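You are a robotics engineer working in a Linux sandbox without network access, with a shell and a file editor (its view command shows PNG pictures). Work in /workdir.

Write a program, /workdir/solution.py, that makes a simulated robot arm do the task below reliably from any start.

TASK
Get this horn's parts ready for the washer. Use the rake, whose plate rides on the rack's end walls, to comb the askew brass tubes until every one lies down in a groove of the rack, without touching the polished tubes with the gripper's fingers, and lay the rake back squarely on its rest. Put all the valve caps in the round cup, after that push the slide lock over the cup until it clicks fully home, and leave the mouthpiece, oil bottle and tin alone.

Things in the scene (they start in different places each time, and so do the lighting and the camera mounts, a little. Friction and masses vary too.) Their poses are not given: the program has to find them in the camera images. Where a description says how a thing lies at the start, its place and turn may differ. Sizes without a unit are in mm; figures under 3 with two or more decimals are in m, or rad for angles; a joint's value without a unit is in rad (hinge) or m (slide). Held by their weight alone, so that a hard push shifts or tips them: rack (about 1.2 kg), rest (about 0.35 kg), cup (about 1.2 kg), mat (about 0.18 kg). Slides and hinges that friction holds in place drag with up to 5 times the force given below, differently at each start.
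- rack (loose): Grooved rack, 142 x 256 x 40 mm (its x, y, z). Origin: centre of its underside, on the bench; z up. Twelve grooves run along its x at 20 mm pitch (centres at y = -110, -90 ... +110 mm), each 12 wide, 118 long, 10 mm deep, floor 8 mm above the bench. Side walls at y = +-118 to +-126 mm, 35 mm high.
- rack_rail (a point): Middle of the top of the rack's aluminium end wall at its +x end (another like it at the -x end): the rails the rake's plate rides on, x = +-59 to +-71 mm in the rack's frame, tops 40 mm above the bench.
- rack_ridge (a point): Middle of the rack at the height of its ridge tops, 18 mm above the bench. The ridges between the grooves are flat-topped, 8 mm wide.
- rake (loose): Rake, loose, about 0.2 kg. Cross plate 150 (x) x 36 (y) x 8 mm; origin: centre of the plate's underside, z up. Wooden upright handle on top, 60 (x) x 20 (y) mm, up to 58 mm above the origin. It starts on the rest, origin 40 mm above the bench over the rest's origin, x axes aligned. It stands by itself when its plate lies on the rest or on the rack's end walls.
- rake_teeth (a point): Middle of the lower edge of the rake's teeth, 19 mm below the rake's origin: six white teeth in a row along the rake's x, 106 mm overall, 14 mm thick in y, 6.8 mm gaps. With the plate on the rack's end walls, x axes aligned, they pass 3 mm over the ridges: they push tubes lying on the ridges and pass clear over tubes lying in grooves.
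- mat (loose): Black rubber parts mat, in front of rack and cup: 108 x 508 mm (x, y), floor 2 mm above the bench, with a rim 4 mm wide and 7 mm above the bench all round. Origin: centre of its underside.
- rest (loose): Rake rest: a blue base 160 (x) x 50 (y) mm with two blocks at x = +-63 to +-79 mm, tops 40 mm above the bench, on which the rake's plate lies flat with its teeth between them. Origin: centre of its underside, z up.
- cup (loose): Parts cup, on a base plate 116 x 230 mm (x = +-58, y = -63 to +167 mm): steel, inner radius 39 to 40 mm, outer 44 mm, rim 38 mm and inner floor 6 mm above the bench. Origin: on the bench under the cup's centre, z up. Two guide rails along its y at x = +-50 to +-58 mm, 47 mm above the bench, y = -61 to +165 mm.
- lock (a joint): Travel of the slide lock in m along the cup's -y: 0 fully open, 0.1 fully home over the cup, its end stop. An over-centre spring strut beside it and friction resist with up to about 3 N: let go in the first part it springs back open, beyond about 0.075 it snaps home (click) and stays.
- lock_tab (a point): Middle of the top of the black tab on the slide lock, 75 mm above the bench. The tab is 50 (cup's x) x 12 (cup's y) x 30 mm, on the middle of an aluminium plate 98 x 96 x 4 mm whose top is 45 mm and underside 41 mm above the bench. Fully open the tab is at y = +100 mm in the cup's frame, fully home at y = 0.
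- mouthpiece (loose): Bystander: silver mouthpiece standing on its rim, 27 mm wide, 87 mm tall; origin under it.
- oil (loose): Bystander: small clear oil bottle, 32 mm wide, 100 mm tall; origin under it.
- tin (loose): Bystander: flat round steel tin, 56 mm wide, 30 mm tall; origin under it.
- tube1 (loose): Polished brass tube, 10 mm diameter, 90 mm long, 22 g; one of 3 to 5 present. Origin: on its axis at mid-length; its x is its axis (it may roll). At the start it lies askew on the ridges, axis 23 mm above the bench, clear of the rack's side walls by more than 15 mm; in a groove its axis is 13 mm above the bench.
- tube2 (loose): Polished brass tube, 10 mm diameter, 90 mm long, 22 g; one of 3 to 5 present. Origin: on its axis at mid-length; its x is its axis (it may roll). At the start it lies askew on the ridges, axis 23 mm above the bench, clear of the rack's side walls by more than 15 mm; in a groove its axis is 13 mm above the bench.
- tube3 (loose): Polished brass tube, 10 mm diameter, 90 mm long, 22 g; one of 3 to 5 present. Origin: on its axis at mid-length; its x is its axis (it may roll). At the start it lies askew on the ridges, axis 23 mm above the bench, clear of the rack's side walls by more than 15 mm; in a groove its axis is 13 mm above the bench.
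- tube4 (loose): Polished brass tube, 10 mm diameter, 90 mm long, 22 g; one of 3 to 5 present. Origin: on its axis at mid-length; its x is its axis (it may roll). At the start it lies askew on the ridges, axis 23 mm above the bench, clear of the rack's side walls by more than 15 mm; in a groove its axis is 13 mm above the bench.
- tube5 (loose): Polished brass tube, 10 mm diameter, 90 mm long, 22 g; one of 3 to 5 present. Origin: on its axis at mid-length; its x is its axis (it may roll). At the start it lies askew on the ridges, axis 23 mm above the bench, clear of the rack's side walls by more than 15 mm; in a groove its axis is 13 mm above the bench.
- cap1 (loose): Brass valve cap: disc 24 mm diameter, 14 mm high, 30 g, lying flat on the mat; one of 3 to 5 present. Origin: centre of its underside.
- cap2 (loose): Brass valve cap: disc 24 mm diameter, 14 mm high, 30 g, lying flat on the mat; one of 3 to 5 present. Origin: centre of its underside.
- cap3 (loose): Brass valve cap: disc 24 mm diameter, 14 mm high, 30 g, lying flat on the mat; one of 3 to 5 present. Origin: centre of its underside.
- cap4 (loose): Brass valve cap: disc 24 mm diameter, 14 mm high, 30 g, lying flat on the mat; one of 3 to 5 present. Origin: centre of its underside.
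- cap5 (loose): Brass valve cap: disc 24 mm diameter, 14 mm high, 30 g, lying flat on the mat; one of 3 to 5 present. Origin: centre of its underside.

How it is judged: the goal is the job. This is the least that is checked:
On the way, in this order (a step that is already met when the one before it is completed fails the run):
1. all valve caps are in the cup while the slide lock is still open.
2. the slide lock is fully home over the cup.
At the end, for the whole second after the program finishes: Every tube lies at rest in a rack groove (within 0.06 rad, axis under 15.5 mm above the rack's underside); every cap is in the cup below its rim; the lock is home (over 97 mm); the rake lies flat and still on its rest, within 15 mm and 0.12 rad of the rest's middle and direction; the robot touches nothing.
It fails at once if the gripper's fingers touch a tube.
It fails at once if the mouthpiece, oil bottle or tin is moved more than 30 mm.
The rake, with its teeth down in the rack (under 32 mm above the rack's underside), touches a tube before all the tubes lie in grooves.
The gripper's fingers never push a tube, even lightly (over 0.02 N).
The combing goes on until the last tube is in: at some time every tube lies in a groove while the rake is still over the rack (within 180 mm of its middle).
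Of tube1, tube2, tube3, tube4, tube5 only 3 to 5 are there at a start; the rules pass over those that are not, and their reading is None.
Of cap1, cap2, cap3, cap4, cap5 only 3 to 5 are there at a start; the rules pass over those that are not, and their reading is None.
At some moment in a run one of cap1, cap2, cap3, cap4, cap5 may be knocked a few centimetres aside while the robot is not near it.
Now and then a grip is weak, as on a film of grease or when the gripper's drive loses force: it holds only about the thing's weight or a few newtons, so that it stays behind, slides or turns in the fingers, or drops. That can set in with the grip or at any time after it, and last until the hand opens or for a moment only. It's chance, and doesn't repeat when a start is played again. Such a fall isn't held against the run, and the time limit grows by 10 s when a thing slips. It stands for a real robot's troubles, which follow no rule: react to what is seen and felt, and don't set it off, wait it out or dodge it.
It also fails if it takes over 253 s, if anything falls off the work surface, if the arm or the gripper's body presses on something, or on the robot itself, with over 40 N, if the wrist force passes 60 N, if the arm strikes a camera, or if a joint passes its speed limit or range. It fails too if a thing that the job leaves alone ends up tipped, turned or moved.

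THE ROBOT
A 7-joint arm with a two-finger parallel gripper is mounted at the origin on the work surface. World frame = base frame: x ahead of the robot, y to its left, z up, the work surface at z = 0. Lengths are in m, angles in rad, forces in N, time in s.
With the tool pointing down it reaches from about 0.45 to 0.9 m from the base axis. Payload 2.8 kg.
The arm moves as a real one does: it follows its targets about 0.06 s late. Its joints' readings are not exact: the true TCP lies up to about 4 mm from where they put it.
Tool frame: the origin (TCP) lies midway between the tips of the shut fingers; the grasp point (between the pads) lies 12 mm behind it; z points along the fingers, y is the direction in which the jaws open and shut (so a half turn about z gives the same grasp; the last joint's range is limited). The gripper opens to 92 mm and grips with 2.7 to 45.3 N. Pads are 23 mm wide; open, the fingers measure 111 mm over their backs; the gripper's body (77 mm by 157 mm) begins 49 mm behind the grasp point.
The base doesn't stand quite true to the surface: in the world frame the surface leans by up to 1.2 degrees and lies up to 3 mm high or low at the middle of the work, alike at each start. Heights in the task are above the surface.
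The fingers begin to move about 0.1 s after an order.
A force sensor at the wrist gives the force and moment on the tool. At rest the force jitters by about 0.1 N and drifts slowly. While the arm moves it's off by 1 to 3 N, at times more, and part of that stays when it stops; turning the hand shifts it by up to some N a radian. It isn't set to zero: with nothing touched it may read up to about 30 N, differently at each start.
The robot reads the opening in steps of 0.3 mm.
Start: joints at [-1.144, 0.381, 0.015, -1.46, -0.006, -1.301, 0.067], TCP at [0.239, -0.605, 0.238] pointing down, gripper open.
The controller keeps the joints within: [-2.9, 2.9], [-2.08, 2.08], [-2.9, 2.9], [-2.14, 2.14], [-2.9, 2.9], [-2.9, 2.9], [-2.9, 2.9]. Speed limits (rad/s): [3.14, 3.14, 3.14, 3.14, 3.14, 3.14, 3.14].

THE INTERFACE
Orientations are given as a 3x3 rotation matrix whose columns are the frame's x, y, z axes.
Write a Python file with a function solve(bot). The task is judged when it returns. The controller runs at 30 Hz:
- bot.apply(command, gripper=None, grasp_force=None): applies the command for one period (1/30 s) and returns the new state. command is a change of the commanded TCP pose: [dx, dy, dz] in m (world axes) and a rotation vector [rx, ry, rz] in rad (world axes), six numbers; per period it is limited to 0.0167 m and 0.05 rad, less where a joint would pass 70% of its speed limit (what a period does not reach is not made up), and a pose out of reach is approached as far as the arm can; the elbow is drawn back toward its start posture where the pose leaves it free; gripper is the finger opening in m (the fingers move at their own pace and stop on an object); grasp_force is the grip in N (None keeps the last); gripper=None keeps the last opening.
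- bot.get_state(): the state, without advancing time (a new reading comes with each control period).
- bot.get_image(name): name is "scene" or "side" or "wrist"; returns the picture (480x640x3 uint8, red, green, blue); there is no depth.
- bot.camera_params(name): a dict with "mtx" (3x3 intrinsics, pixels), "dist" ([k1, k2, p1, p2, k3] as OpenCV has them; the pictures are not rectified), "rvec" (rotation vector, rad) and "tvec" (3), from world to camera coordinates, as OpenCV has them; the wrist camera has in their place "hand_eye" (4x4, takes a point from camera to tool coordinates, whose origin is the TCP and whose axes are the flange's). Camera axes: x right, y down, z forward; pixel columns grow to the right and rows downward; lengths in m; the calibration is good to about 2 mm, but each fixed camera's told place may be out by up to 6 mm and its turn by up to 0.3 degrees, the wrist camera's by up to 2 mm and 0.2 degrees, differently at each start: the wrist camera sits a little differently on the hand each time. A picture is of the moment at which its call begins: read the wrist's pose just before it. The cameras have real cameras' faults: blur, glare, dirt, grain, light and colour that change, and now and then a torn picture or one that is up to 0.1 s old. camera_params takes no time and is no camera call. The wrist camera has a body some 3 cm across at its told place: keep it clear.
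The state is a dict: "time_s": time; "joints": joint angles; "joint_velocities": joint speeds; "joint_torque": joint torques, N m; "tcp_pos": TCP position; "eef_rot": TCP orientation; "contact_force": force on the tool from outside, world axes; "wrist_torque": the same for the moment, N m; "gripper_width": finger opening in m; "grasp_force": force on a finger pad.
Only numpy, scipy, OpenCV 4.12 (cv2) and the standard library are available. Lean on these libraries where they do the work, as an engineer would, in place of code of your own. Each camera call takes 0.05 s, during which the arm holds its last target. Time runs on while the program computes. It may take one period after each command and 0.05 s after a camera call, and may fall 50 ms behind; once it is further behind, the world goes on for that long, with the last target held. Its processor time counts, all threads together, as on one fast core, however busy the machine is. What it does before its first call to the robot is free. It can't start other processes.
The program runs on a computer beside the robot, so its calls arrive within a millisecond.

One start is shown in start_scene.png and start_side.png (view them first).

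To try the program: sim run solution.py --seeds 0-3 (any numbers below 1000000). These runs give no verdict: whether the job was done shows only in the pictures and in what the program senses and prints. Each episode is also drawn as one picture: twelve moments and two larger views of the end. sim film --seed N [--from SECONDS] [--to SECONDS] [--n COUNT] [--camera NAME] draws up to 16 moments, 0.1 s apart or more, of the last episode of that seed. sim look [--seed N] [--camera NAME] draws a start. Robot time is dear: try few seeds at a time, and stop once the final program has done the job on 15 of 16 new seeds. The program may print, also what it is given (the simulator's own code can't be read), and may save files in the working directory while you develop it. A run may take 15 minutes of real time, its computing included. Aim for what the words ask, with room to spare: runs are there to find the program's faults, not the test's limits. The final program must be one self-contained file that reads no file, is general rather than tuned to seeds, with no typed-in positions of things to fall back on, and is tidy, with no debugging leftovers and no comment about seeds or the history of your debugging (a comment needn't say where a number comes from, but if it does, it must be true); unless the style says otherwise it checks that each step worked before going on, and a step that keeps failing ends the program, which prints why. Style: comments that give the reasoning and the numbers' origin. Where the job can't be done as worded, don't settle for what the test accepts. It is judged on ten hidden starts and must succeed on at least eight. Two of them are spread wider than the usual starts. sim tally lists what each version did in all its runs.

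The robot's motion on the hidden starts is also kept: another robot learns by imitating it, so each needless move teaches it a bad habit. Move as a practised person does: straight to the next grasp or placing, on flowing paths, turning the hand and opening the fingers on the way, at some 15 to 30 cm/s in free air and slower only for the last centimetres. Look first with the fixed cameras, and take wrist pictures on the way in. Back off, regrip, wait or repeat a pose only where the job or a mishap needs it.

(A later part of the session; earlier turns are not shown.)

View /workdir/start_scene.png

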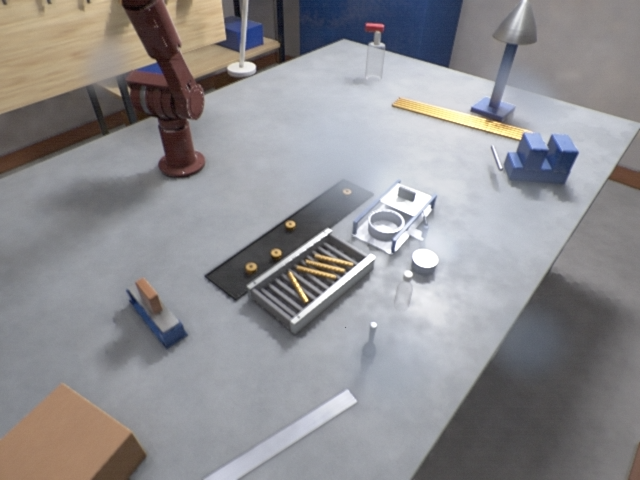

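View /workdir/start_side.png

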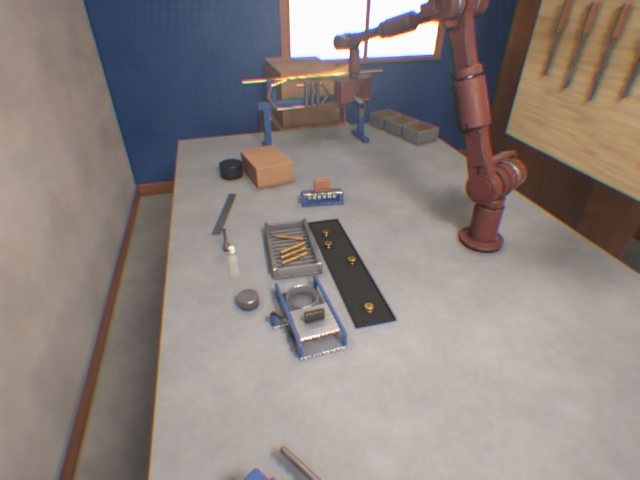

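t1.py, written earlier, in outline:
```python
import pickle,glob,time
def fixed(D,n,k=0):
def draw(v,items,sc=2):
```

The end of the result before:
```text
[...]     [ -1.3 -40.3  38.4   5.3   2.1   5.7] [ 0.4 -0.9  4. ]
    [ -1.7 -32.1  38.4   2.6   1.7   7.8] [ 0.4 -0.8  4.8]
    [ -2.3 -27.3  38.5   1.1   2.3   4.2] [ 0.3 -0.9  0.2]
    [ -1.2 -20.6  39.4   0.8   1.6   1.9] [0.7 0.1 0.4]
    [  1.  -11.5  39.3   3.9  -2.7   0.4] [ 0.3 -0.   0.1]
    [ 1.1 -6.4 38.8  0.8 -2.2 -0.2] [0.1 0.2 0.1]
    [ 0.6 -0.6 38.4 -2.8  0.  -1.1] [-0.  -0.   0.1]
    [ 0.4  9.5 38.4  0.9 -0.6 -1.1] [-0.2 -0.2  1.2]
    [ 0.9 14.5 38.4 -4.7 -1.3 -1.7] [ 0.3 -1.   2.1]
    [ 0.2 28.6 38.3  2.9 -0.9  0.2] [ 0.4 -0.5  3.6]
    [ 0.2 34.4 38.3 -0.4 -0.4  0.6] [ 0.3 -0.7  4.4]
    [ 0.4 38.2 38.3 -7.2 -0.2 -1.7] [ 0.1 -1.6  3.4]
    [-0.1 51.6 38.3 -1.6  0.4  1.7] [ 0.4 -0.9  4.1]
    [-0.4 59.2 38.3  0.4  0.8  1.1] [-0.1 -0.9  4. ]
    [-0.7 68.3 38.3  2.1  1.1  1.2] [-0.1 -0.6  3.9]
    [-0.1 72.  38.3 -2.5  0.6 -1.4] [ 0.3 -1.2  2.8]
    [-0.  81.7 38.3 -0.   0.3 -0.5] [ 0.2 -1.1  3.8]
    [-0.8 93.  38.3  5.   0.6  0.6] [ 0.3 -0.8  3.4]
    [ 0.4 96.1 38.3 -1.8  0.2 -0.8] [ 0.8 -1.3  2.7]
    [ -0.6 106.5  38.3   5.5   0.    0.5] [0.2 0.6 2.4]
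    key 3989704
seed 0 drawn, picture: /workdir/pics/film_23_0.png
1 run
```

```bash
cd /workdir; cat > show.py <<'E'
import sys,pickle,cv2,numpy as np
D=pickle.load(open('r/%s.pkl'%sys.argv[1],'rb'))
a,b=(float(x) for x in sys.argv[2:4]) if len(sys.argv)>3 else (0,1e9)
o=[]
for k,(n,s,im) in enumerate(D['im']):
    if a<=s['time_s']<=b and (n=='wrist' or len(sys.argv)>4):
        im=im[:400,:,::-1].copy();cv2.putText(im,'%d %.1f'%(k,s['time_s']),(5,390),0,.7,(0,255,0),2);o.append(im)
o=o[:20];c=4 if len(o)>12 else 3
while len(o)%c:o.append(o[0]*0)
cv2.imwrite('m.png',np.vstack([np.hstack(o[i:i+c]) for i in range(0,len(o),c)]))
E
python3 show.py 3989704
```

View /workdir/m.png

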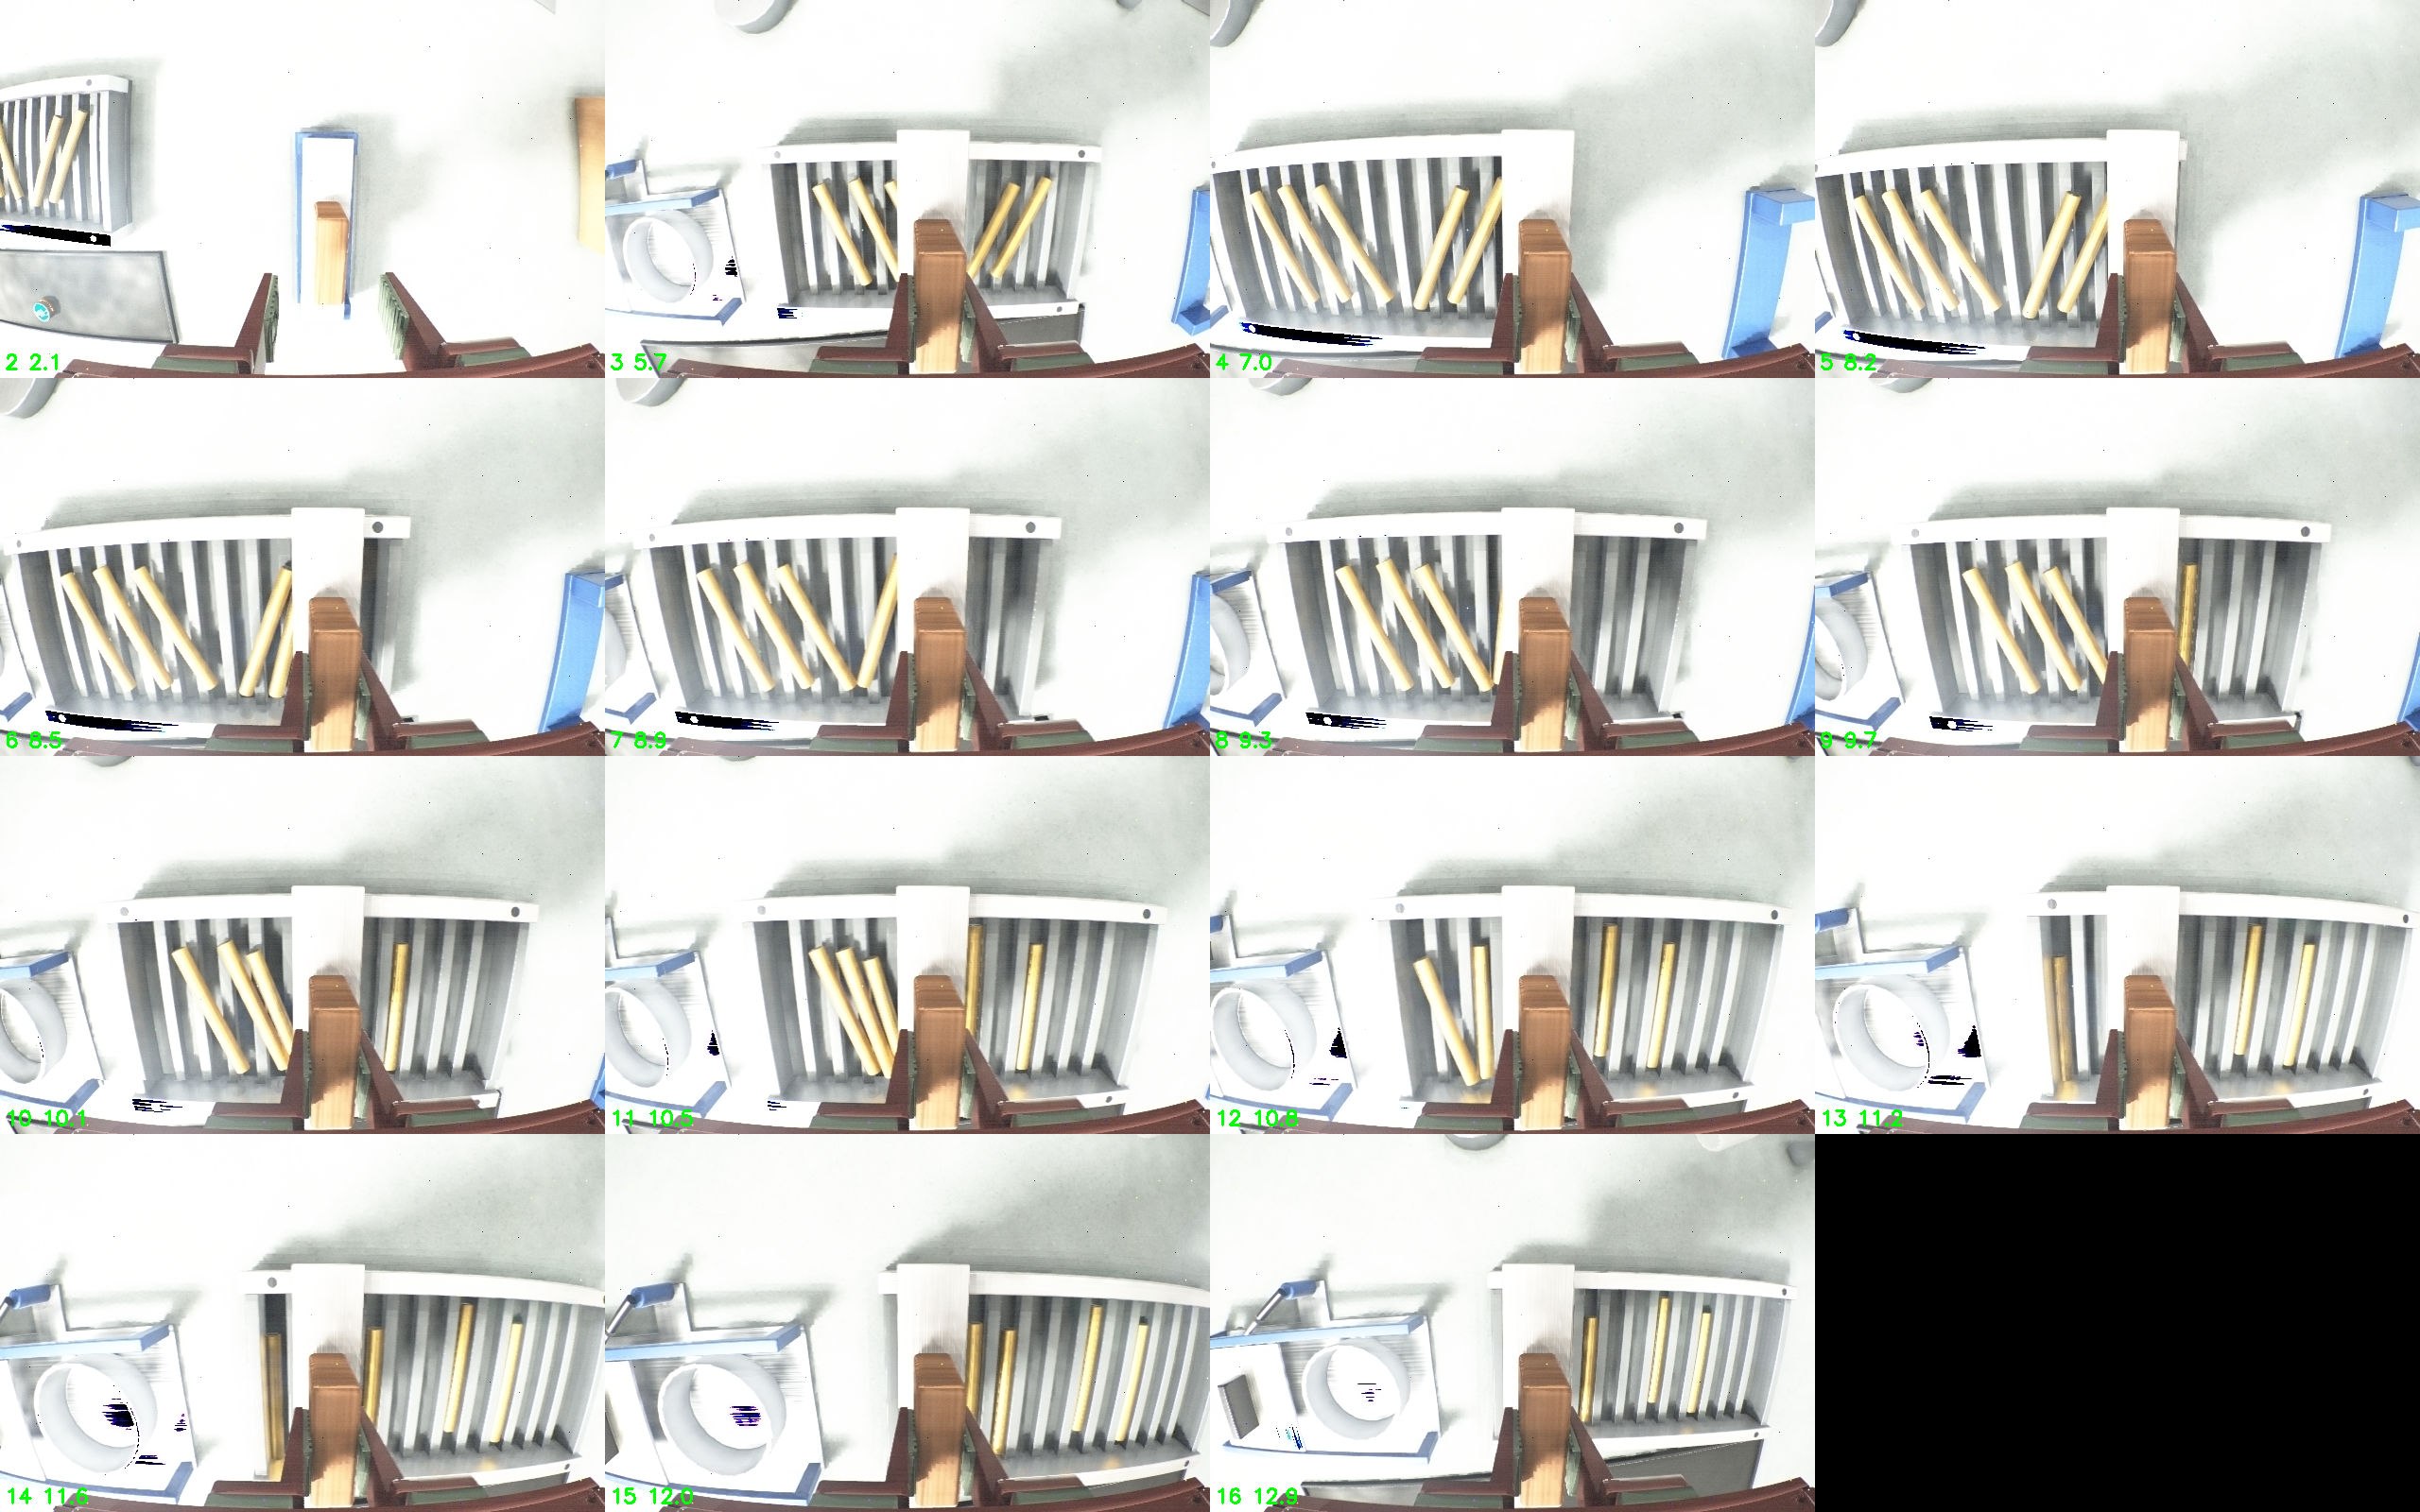

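```bash
cd /workdir; cat >> p1.py <<'E'


def brass_map(view, T, xs, ys):
    """Brassiness in the xy plane of T, and where the view has it in sight."""
    plan = view.plan(T, xs, ys)
    x, y = np.meshgrid(xs[::2], ys[::2])
    seen = view.sees(moved(T, np.c_[x.ravel(), y.ravel(), 0 * x.ravel()])).reshape(x.shape)
    seen = seen.repeat(2, 0).repeat(2, 1)[:len(ys), :len(xs)]
    # Metal, mat and bench are all grey, and fill most of any plan.
    ratio = np.median((plan / (plan.mean(2, keepdims=True) + 1))[seen], axis=0) if seen.any() else np.ones(3)
    return colours(plan, ratio + 1e-3)[0] * seen, seen


def find_tubes(view, rack, z):
    """Tubes in the rack, as rows of (x, y, angle, strength) in its frame, if they lie at height z."""
    xs, ys = np.arange(-58, 59, 2) * MM, np.arange(-118, 119, 2) * MM
    brass, _ = brass_map(view, rack @ frame(z=z), xs, ys)
    brass = np.minimum(brass / max(np.percentile(brass, 97) * 0.8, 0.3), 1).astype(np.float32)
    x, y, a = (g.ravel() for g in np.meshgrid(np.arange(-20, 21, 5) * MM, ys, np.arange(-0.9, 0.91, 0.04)))
    s = np.linspace(-0.043, 0.043, 12)
    lines = np.stack([x[:, None] + np.cos(a)[:, None] * s - xs[0], y[:, None] + np.sin(a)[:, None] * s - ys[0]], -1) / (2 * MM)
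    tubes = []
    keep = np.arange(len(x))
    while True:
        cover = np.concatenate([sample(cv2.blur(brass, (3, 3)), part).mean(1) for part in np.array_split(lines[keep], 2)])
        k = keep[cover.argmax()]
        if cover.max() < 0.45:
            return np.reshape(tubes, (-1, 4))
        tubes.append((x[k], y[k], a[k], cover.max()))
        keep = keep[cover >= 0.45]
        cv2.line(brass, *[tuple(np.round(lines[k, i]).astype(int)) for i in (0, -1)], 0, 6)
        if len(keep)<2: return np.reshape(tubes, (-1, 4))
E
cat > t3.py <<'E'
from t1 import *
o=[]
for f in sorted(glob.glob('f/*'))+['d/s_1.pkl']:
    D=pickle.load(open(f,'rb'));vs=[fixed(D,n) for n in('scene','side')]
    r=survey(vs)
    for v in vs:
        T,sc=fit(RACK,[v],r[1],(.02,.03,0,.04),2.5*MM)
        t=time.process_time();tb=find_tubes(v,T,.023);t=time.process_time()-t
        tb=tb[np.argsort(tb[:,1])];e=45*abs(np.sin(tb[:,2]))
        print('%.2f %.3f'%(sc,t),(pose_of(inv(r[1])@T)[[0,1,3]]*1e3),*['(%d..%d|%.1f)'%(y*1e3-d,y*1e3+d,s) for y,d,s in zip(tb[:,1],e,tb[:,3])])
        p=v.plan(T@frame(z=.023),np.arange(-80,80)*MM,np.arange(-140,140)*MM).astype('u1')[...,::-1].copy()
        for x,y,a,_ in tb: cv2.line(p,*[(int(80+x*1e3+k*45*np.cos(a)),int(140+y*1e3+k*45*np.sin(a))) for k in(1,-1)],(255,0,255))
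        o.append(p[::-1])
cv2.imwrite('m.png',np.vstack([np.hstack(o[i:i+14]) for i in (0,14,28)]))
E
python3 t3.py
```

View /workdir/m.png

```text
0.44 0.143 [13.  -0.7  2.2] (-64..-27|1.0) (-14..18|0.5) (-6..26|1.0) (1..34|0.6) (39..76|0.6) (47..84|1.0) (55..92|0.6)
0.46 0.127 [-1.7  2.5 -9.2] (-73..-2|0.9) (-71..0|0.7) (-69..1|1.0) (-7..19|0.5) (4..23|0.8) (28..75|0.6) (40..87|1.0) (46..93|0.7)
0.40 0.112 [-9.2  0.  -9.2] (-90..-53|1.0) (14..41|0.5) (24..51|1.0) (46..77|0.6) (54..85|1.0) (62..93|0.5)
0.40 0.139 [-1.8  6.5 -3.7] (-114..-65|0.5) (-112..-63|0.9) (-104..-51|1.0) (-91..-44|0.7) (2..57|0.8) (9..78|0.8) (16..87|1.0) (20..91|0.5) (52..95|0.9)
0.48 0.127 [ 1.1 -0.4 -5.9] (-93..-54|1.0) (-85..-46|0.5) (-62..-25|1.0) (-52..-15|0.6) (13..46|0.8) (23..56|1.0) (31..64|0.5)
0.31 0.139 [-2.5  5.1 -7.9] (-112..-47|0.5) (-103..-40|0.8) (-102..-37|0.8) (-92..-27|1.0) (-65..-18|1.0) (8..47|0.7) (16..55|1.0) (22..61|0.7)
0.40 0.093 [  8.7 -19.3  11.1] (-65..-26|1.0) (-18..14|0.5) (-6..26|1.0) (1..34|0.5) (45..78|0.7) (53..86|1.0) (61..94|0.5)
0.42 0.124 [ 0.7 -3.  13.1] (-77..-30|0.6) (-65..-18|1.0) (-59..-12|0.6) (-14..22|0.7) (-4..32|1.0) (47..80|0.6) (57..90|1.0)
0.40 0.171 [-4.9  0.2 14.4] (-67..-28|0.6) (-61..-18|1.0) (-16..48|0.6) (-10..54|0.8) (-6..58|1.0) (21..86|1.0) (21..86|0.9) (25..90|0.8)
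0.40 0.161 [ 2.7  8.5 18.5] (-116..-107|0.6) (-63..-20|0.6) (-55..-16|1.0) (-10..22|0.8) (0..36|1.0) (11..48|0.8) (25..58|1.0) (40..79|0.8) (53..90|1.0)
0.36 0.155 [  2.1 -21.2  -8.1] (-87..-48|1.0) (-56..-23|1.0) (-7..31|1.0) (2..49|1.0) (23..60|0.9)
0.49 0.169 [-1.9 -9.1  0. ] (-107..-68|0.6) (-97..-58|0.9) (-87..-44|1.0) (-72..-35|0.8) (-58..-25|1.0) (-48..-15|0.6) (-11..35|1.0) (-2..50|1.0) (14..61|1.0)
0.46 0.164 [ 1.6 -0.9 -4.2] (-95..-56|0.9) (-83..-44|0.5) (-6..26|1.0) (0..36|0.5) (6..45|0.8) (21..58|1.0) (35..68|0.8) (45..78|1.0) (58..89|0.6)
0.36 0.219 [ -2.2   1.7 -12.2] (-107..-68|0.7) (-95..-56|1.0) (-87..-48|0.7) (-17..21|0.7) (-5..33|1.0) (4..67|0.5) (3..72|1.0) (11..76|0.9) (29..86|1.0) (37..90|0.7)
0.48 0.112 [ 0.8 -0.8 -5.9] (-90..-53|1.0) (-15..23|0.6) (-9..33|1.0) (0..39|0.7) (22..53|1.0) (32..63|0.9)
0.48 0.099 [11.4  4.  -2.2] (-100..-63|0.6) (-88..-51|1.0) (-14..22|0.7) (-5..37|1.0) (8..47|0.7) (26..57|1.0)
0.46 0.145 [ 1.1 -0.3 -4.2] (-91..-52|1.0) (-61..-22|1.0) (-18..14|0.5) (-4..28|1.0) (3..36|0.6) (16..47|0.5) (24..55|1.0) (36..67|0.7) (49..86|1.0) (57..94|0.7)
0.33 0.155 [-1.9  6.3 -3.3] (-110..-61|0.5) (-104..-51|0.8) (-88..-39|1.0) (-75..-28|0.7) (-61..-18|1.0) (-17..29|0.5) (-11..35|1.0) (15..48|0.6) (25..58|1.0) (38..77|0.7) (53..90|0.9)
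0.49 0.141 [ 1.   0.  -8.1] (-91..-52|1.0) (-85..-42|0.7) (-62..-29|1.0) (-54..-21|0.7) (12..39|0.6) (24..51|1.0) (40..59|0.7) (49..86|1.0) (57..94|0.8)
0.26 0.158 [ 9.6 17.2 -2.2] (-106..-57|0.8) (-94..-45|1.0) (-80..-27|1.0) (-63..-16|0.9) (5..70|0.5) (15..80|0.9) (19..84|0.9) (19..84|1.0) (35..92|0.6)
0.45 0.145 [ 0.7 -0.3  3.5] (-94..-57|1.0) (-84..-47|0.5) (-68..-31|1.0) (-58..-21|0.6) (-12..20|0.5) (-4..28|1.0) (5..38|0.5) (15..48|0.6) (23..56|1.0) (33..66|0.5) (53..86|1.0) (61..94|0.6)
0.40 0.158 [ -1.2   7.1 -13.7] (-103..-56|0.5) (-91..-44|1.0) (-79..-32|0.8) (-61..-22|1.0) (-15..31|0.7) (-1..41|0.9) (10..49|0.8) (32..59|1.0) (45..78|0.8) (57..90|1.0)
0.46 0.191 [ 0.6 -0.7 -2.2] (-93..-54|1.0) (-85..-46|0.6) (-64..-31|1.0) (-54..-21|0.7) (-7..19|0.6) (0..27|1.0) (10..57|0.6) (16..63|0.8) (28..83|1.0) (34..89|1.0) (53..102|0.6)
0.42 0.192 [-0.2  9.6 -5. ] (-103..-48|0.9) (-94..-37|1.0) (-82..-25|1.0) (-65..-18|0.7) (-12..20|0.6) (-2..34|0.9) (18..49|0.7) (32..63|1.0) (45..78|0.7) (55..92|0.9)
0.47 0.098 [-0.9 -0.4  2. ] (-86..-53|1.0) (-65..-26|1.0) (24..55|1.0) (49..82|1.0) (57..90|0.5)
0.39 0.142 [1.9 5.7 4.1] (-103..-64|1.0) (-85..-46|1.0) (-81..-38|0.8) (-61..-22|0.9) (9..70|0.6) (16..79|0.9) (17..82|1.0) (21..86|0.8) (31..96|0.6)
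0.49 0.097 [-0.2 -0.3  2. ] (-69..-30|1.0) (-57..-18|0.7) (20..47|1.0) (30..57|0.7) (47..80|1.0) (57..90|0.8)
0.37 0.099 [ 0.4 11.  -3.3] (-81..-38|0.6) (-67..-28|1.0) (-63..-20|0.8) (16..47|0.6) (26..57|0.9) (41..78|0.7) (53..86|0.9)
0.40 0.110 [-2.6 -0.2 11.1] (-61..-22|1.0) (-11..27|1.0) (-5..33|0.8) (47..80|0.9) (55..88|1.0) (63..96|0.5)
0.45 0.117 [ 3.4  1.6 11.6] (-70..-33|0.8) (-60..-23|1.0) (-21..25|0.6) (-15..31|1.0) (-9..37|0.6) (43..76|0.8) (53..86|1.0)
0.34 0.098 [ 0.7  0.4 -3.3] (-93..-54|1.0) (-9..17|0.8) (0..27|1.0) (10..37|0.5) (43..76|0.6) (53..86|1.0) (61..94|0.7)
0.50 0.111 [-0.4 -0.4 -0. ] (-96..-63|0.6) (-90..-53|1.0) (-14..18|0.6) (-4..28|1.0) (41..78|0.6) (53..90|1.0) (115..116|0.7)
0.37 0.098 [  3.7 -21.5 -11.8] (-88..-55|1.0) (-58..-25|1.0) (19..56|0.8) (25..62|1.0) (33..70|0.5)
0.47 0.127 [-2.9 -9.1 -5.7] (-103..-40|0.7) (-95..-32|1.0) (-88..-23|0.9) (-88..-23|1.0) (-61..-14|0.5) (13..46|0.6) (23..56|1.0) (33..66|0.8)
0.49 0.103 [-11.6 -20.4  -2. ] (-92..-55|1.0) (-84..-47|0.6) (-4..28|1.0) (3..36|0.6) (51..84|1.0) (61..94|0.7)
0.33 0.100 [ -2.4  -2.7 -11.8] (-95..-68|0.6) (-85..-58|0.9) (-75..-48|0.6) (-15..27|0.5) (-7..35|1.0) (0..43|0.5) (39..76|0.5) (47..84|1.0) (55..92|0.7)
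0.44 0.112 [ 1.3 -0.4 -5.5] (-88..-55|1.0) (-60..-27|1.0) (-6..26|1.0) (1..34|0.7) (45..78|0.6) (53..86|1.0)
0.31 0.144 [ -1.   16.5 -12. ] (-112..-47|0.6) (-102..-37|0.8) (-92..-27|0.9) (-88..-19|1.0) (-84..-15|0.8) (-27..19|0.6) (-18..30|0.9) (-15..31|0.6) (37..74|0.8) (51..84|0.9)
0.44 0.127 [-0.  -0.1  1.3] (-63..-24|1.0) (-55..-16|0.5) (-4..28|1.0) (5..38|0.9) (24..51|1.0) (34..61|0.5)
0.42 0.114 [ 0.4  6.5 -1.3] (-81..-38|0.5) (-71..-32|0.9) (-59..-20|1.0) (-15..31|0.9) (-8..44|1.0) (2..57|1.0) (20..67|0.8)
0.41 0.139 [-4.3 -0.   8.9] (-92..-55|1.0) (-82..-45|0.5) (-66..-29|1.0) (-4..28|1.0) (1..38|0.6) (24..55|1.0) (34..65|0.7) (53..86|1.0) (61..94|0.7)
0.40 0.144 [1.5 7.8 9.4] (-95..-56|0.9) (-85..-42|1.0) (-71..-24|1.0) (-15..23|0.9) (-5..37|1.0) (15..48|0.9) (29..62|1.0) (45..78|0.8) (55..88|1.0)
```

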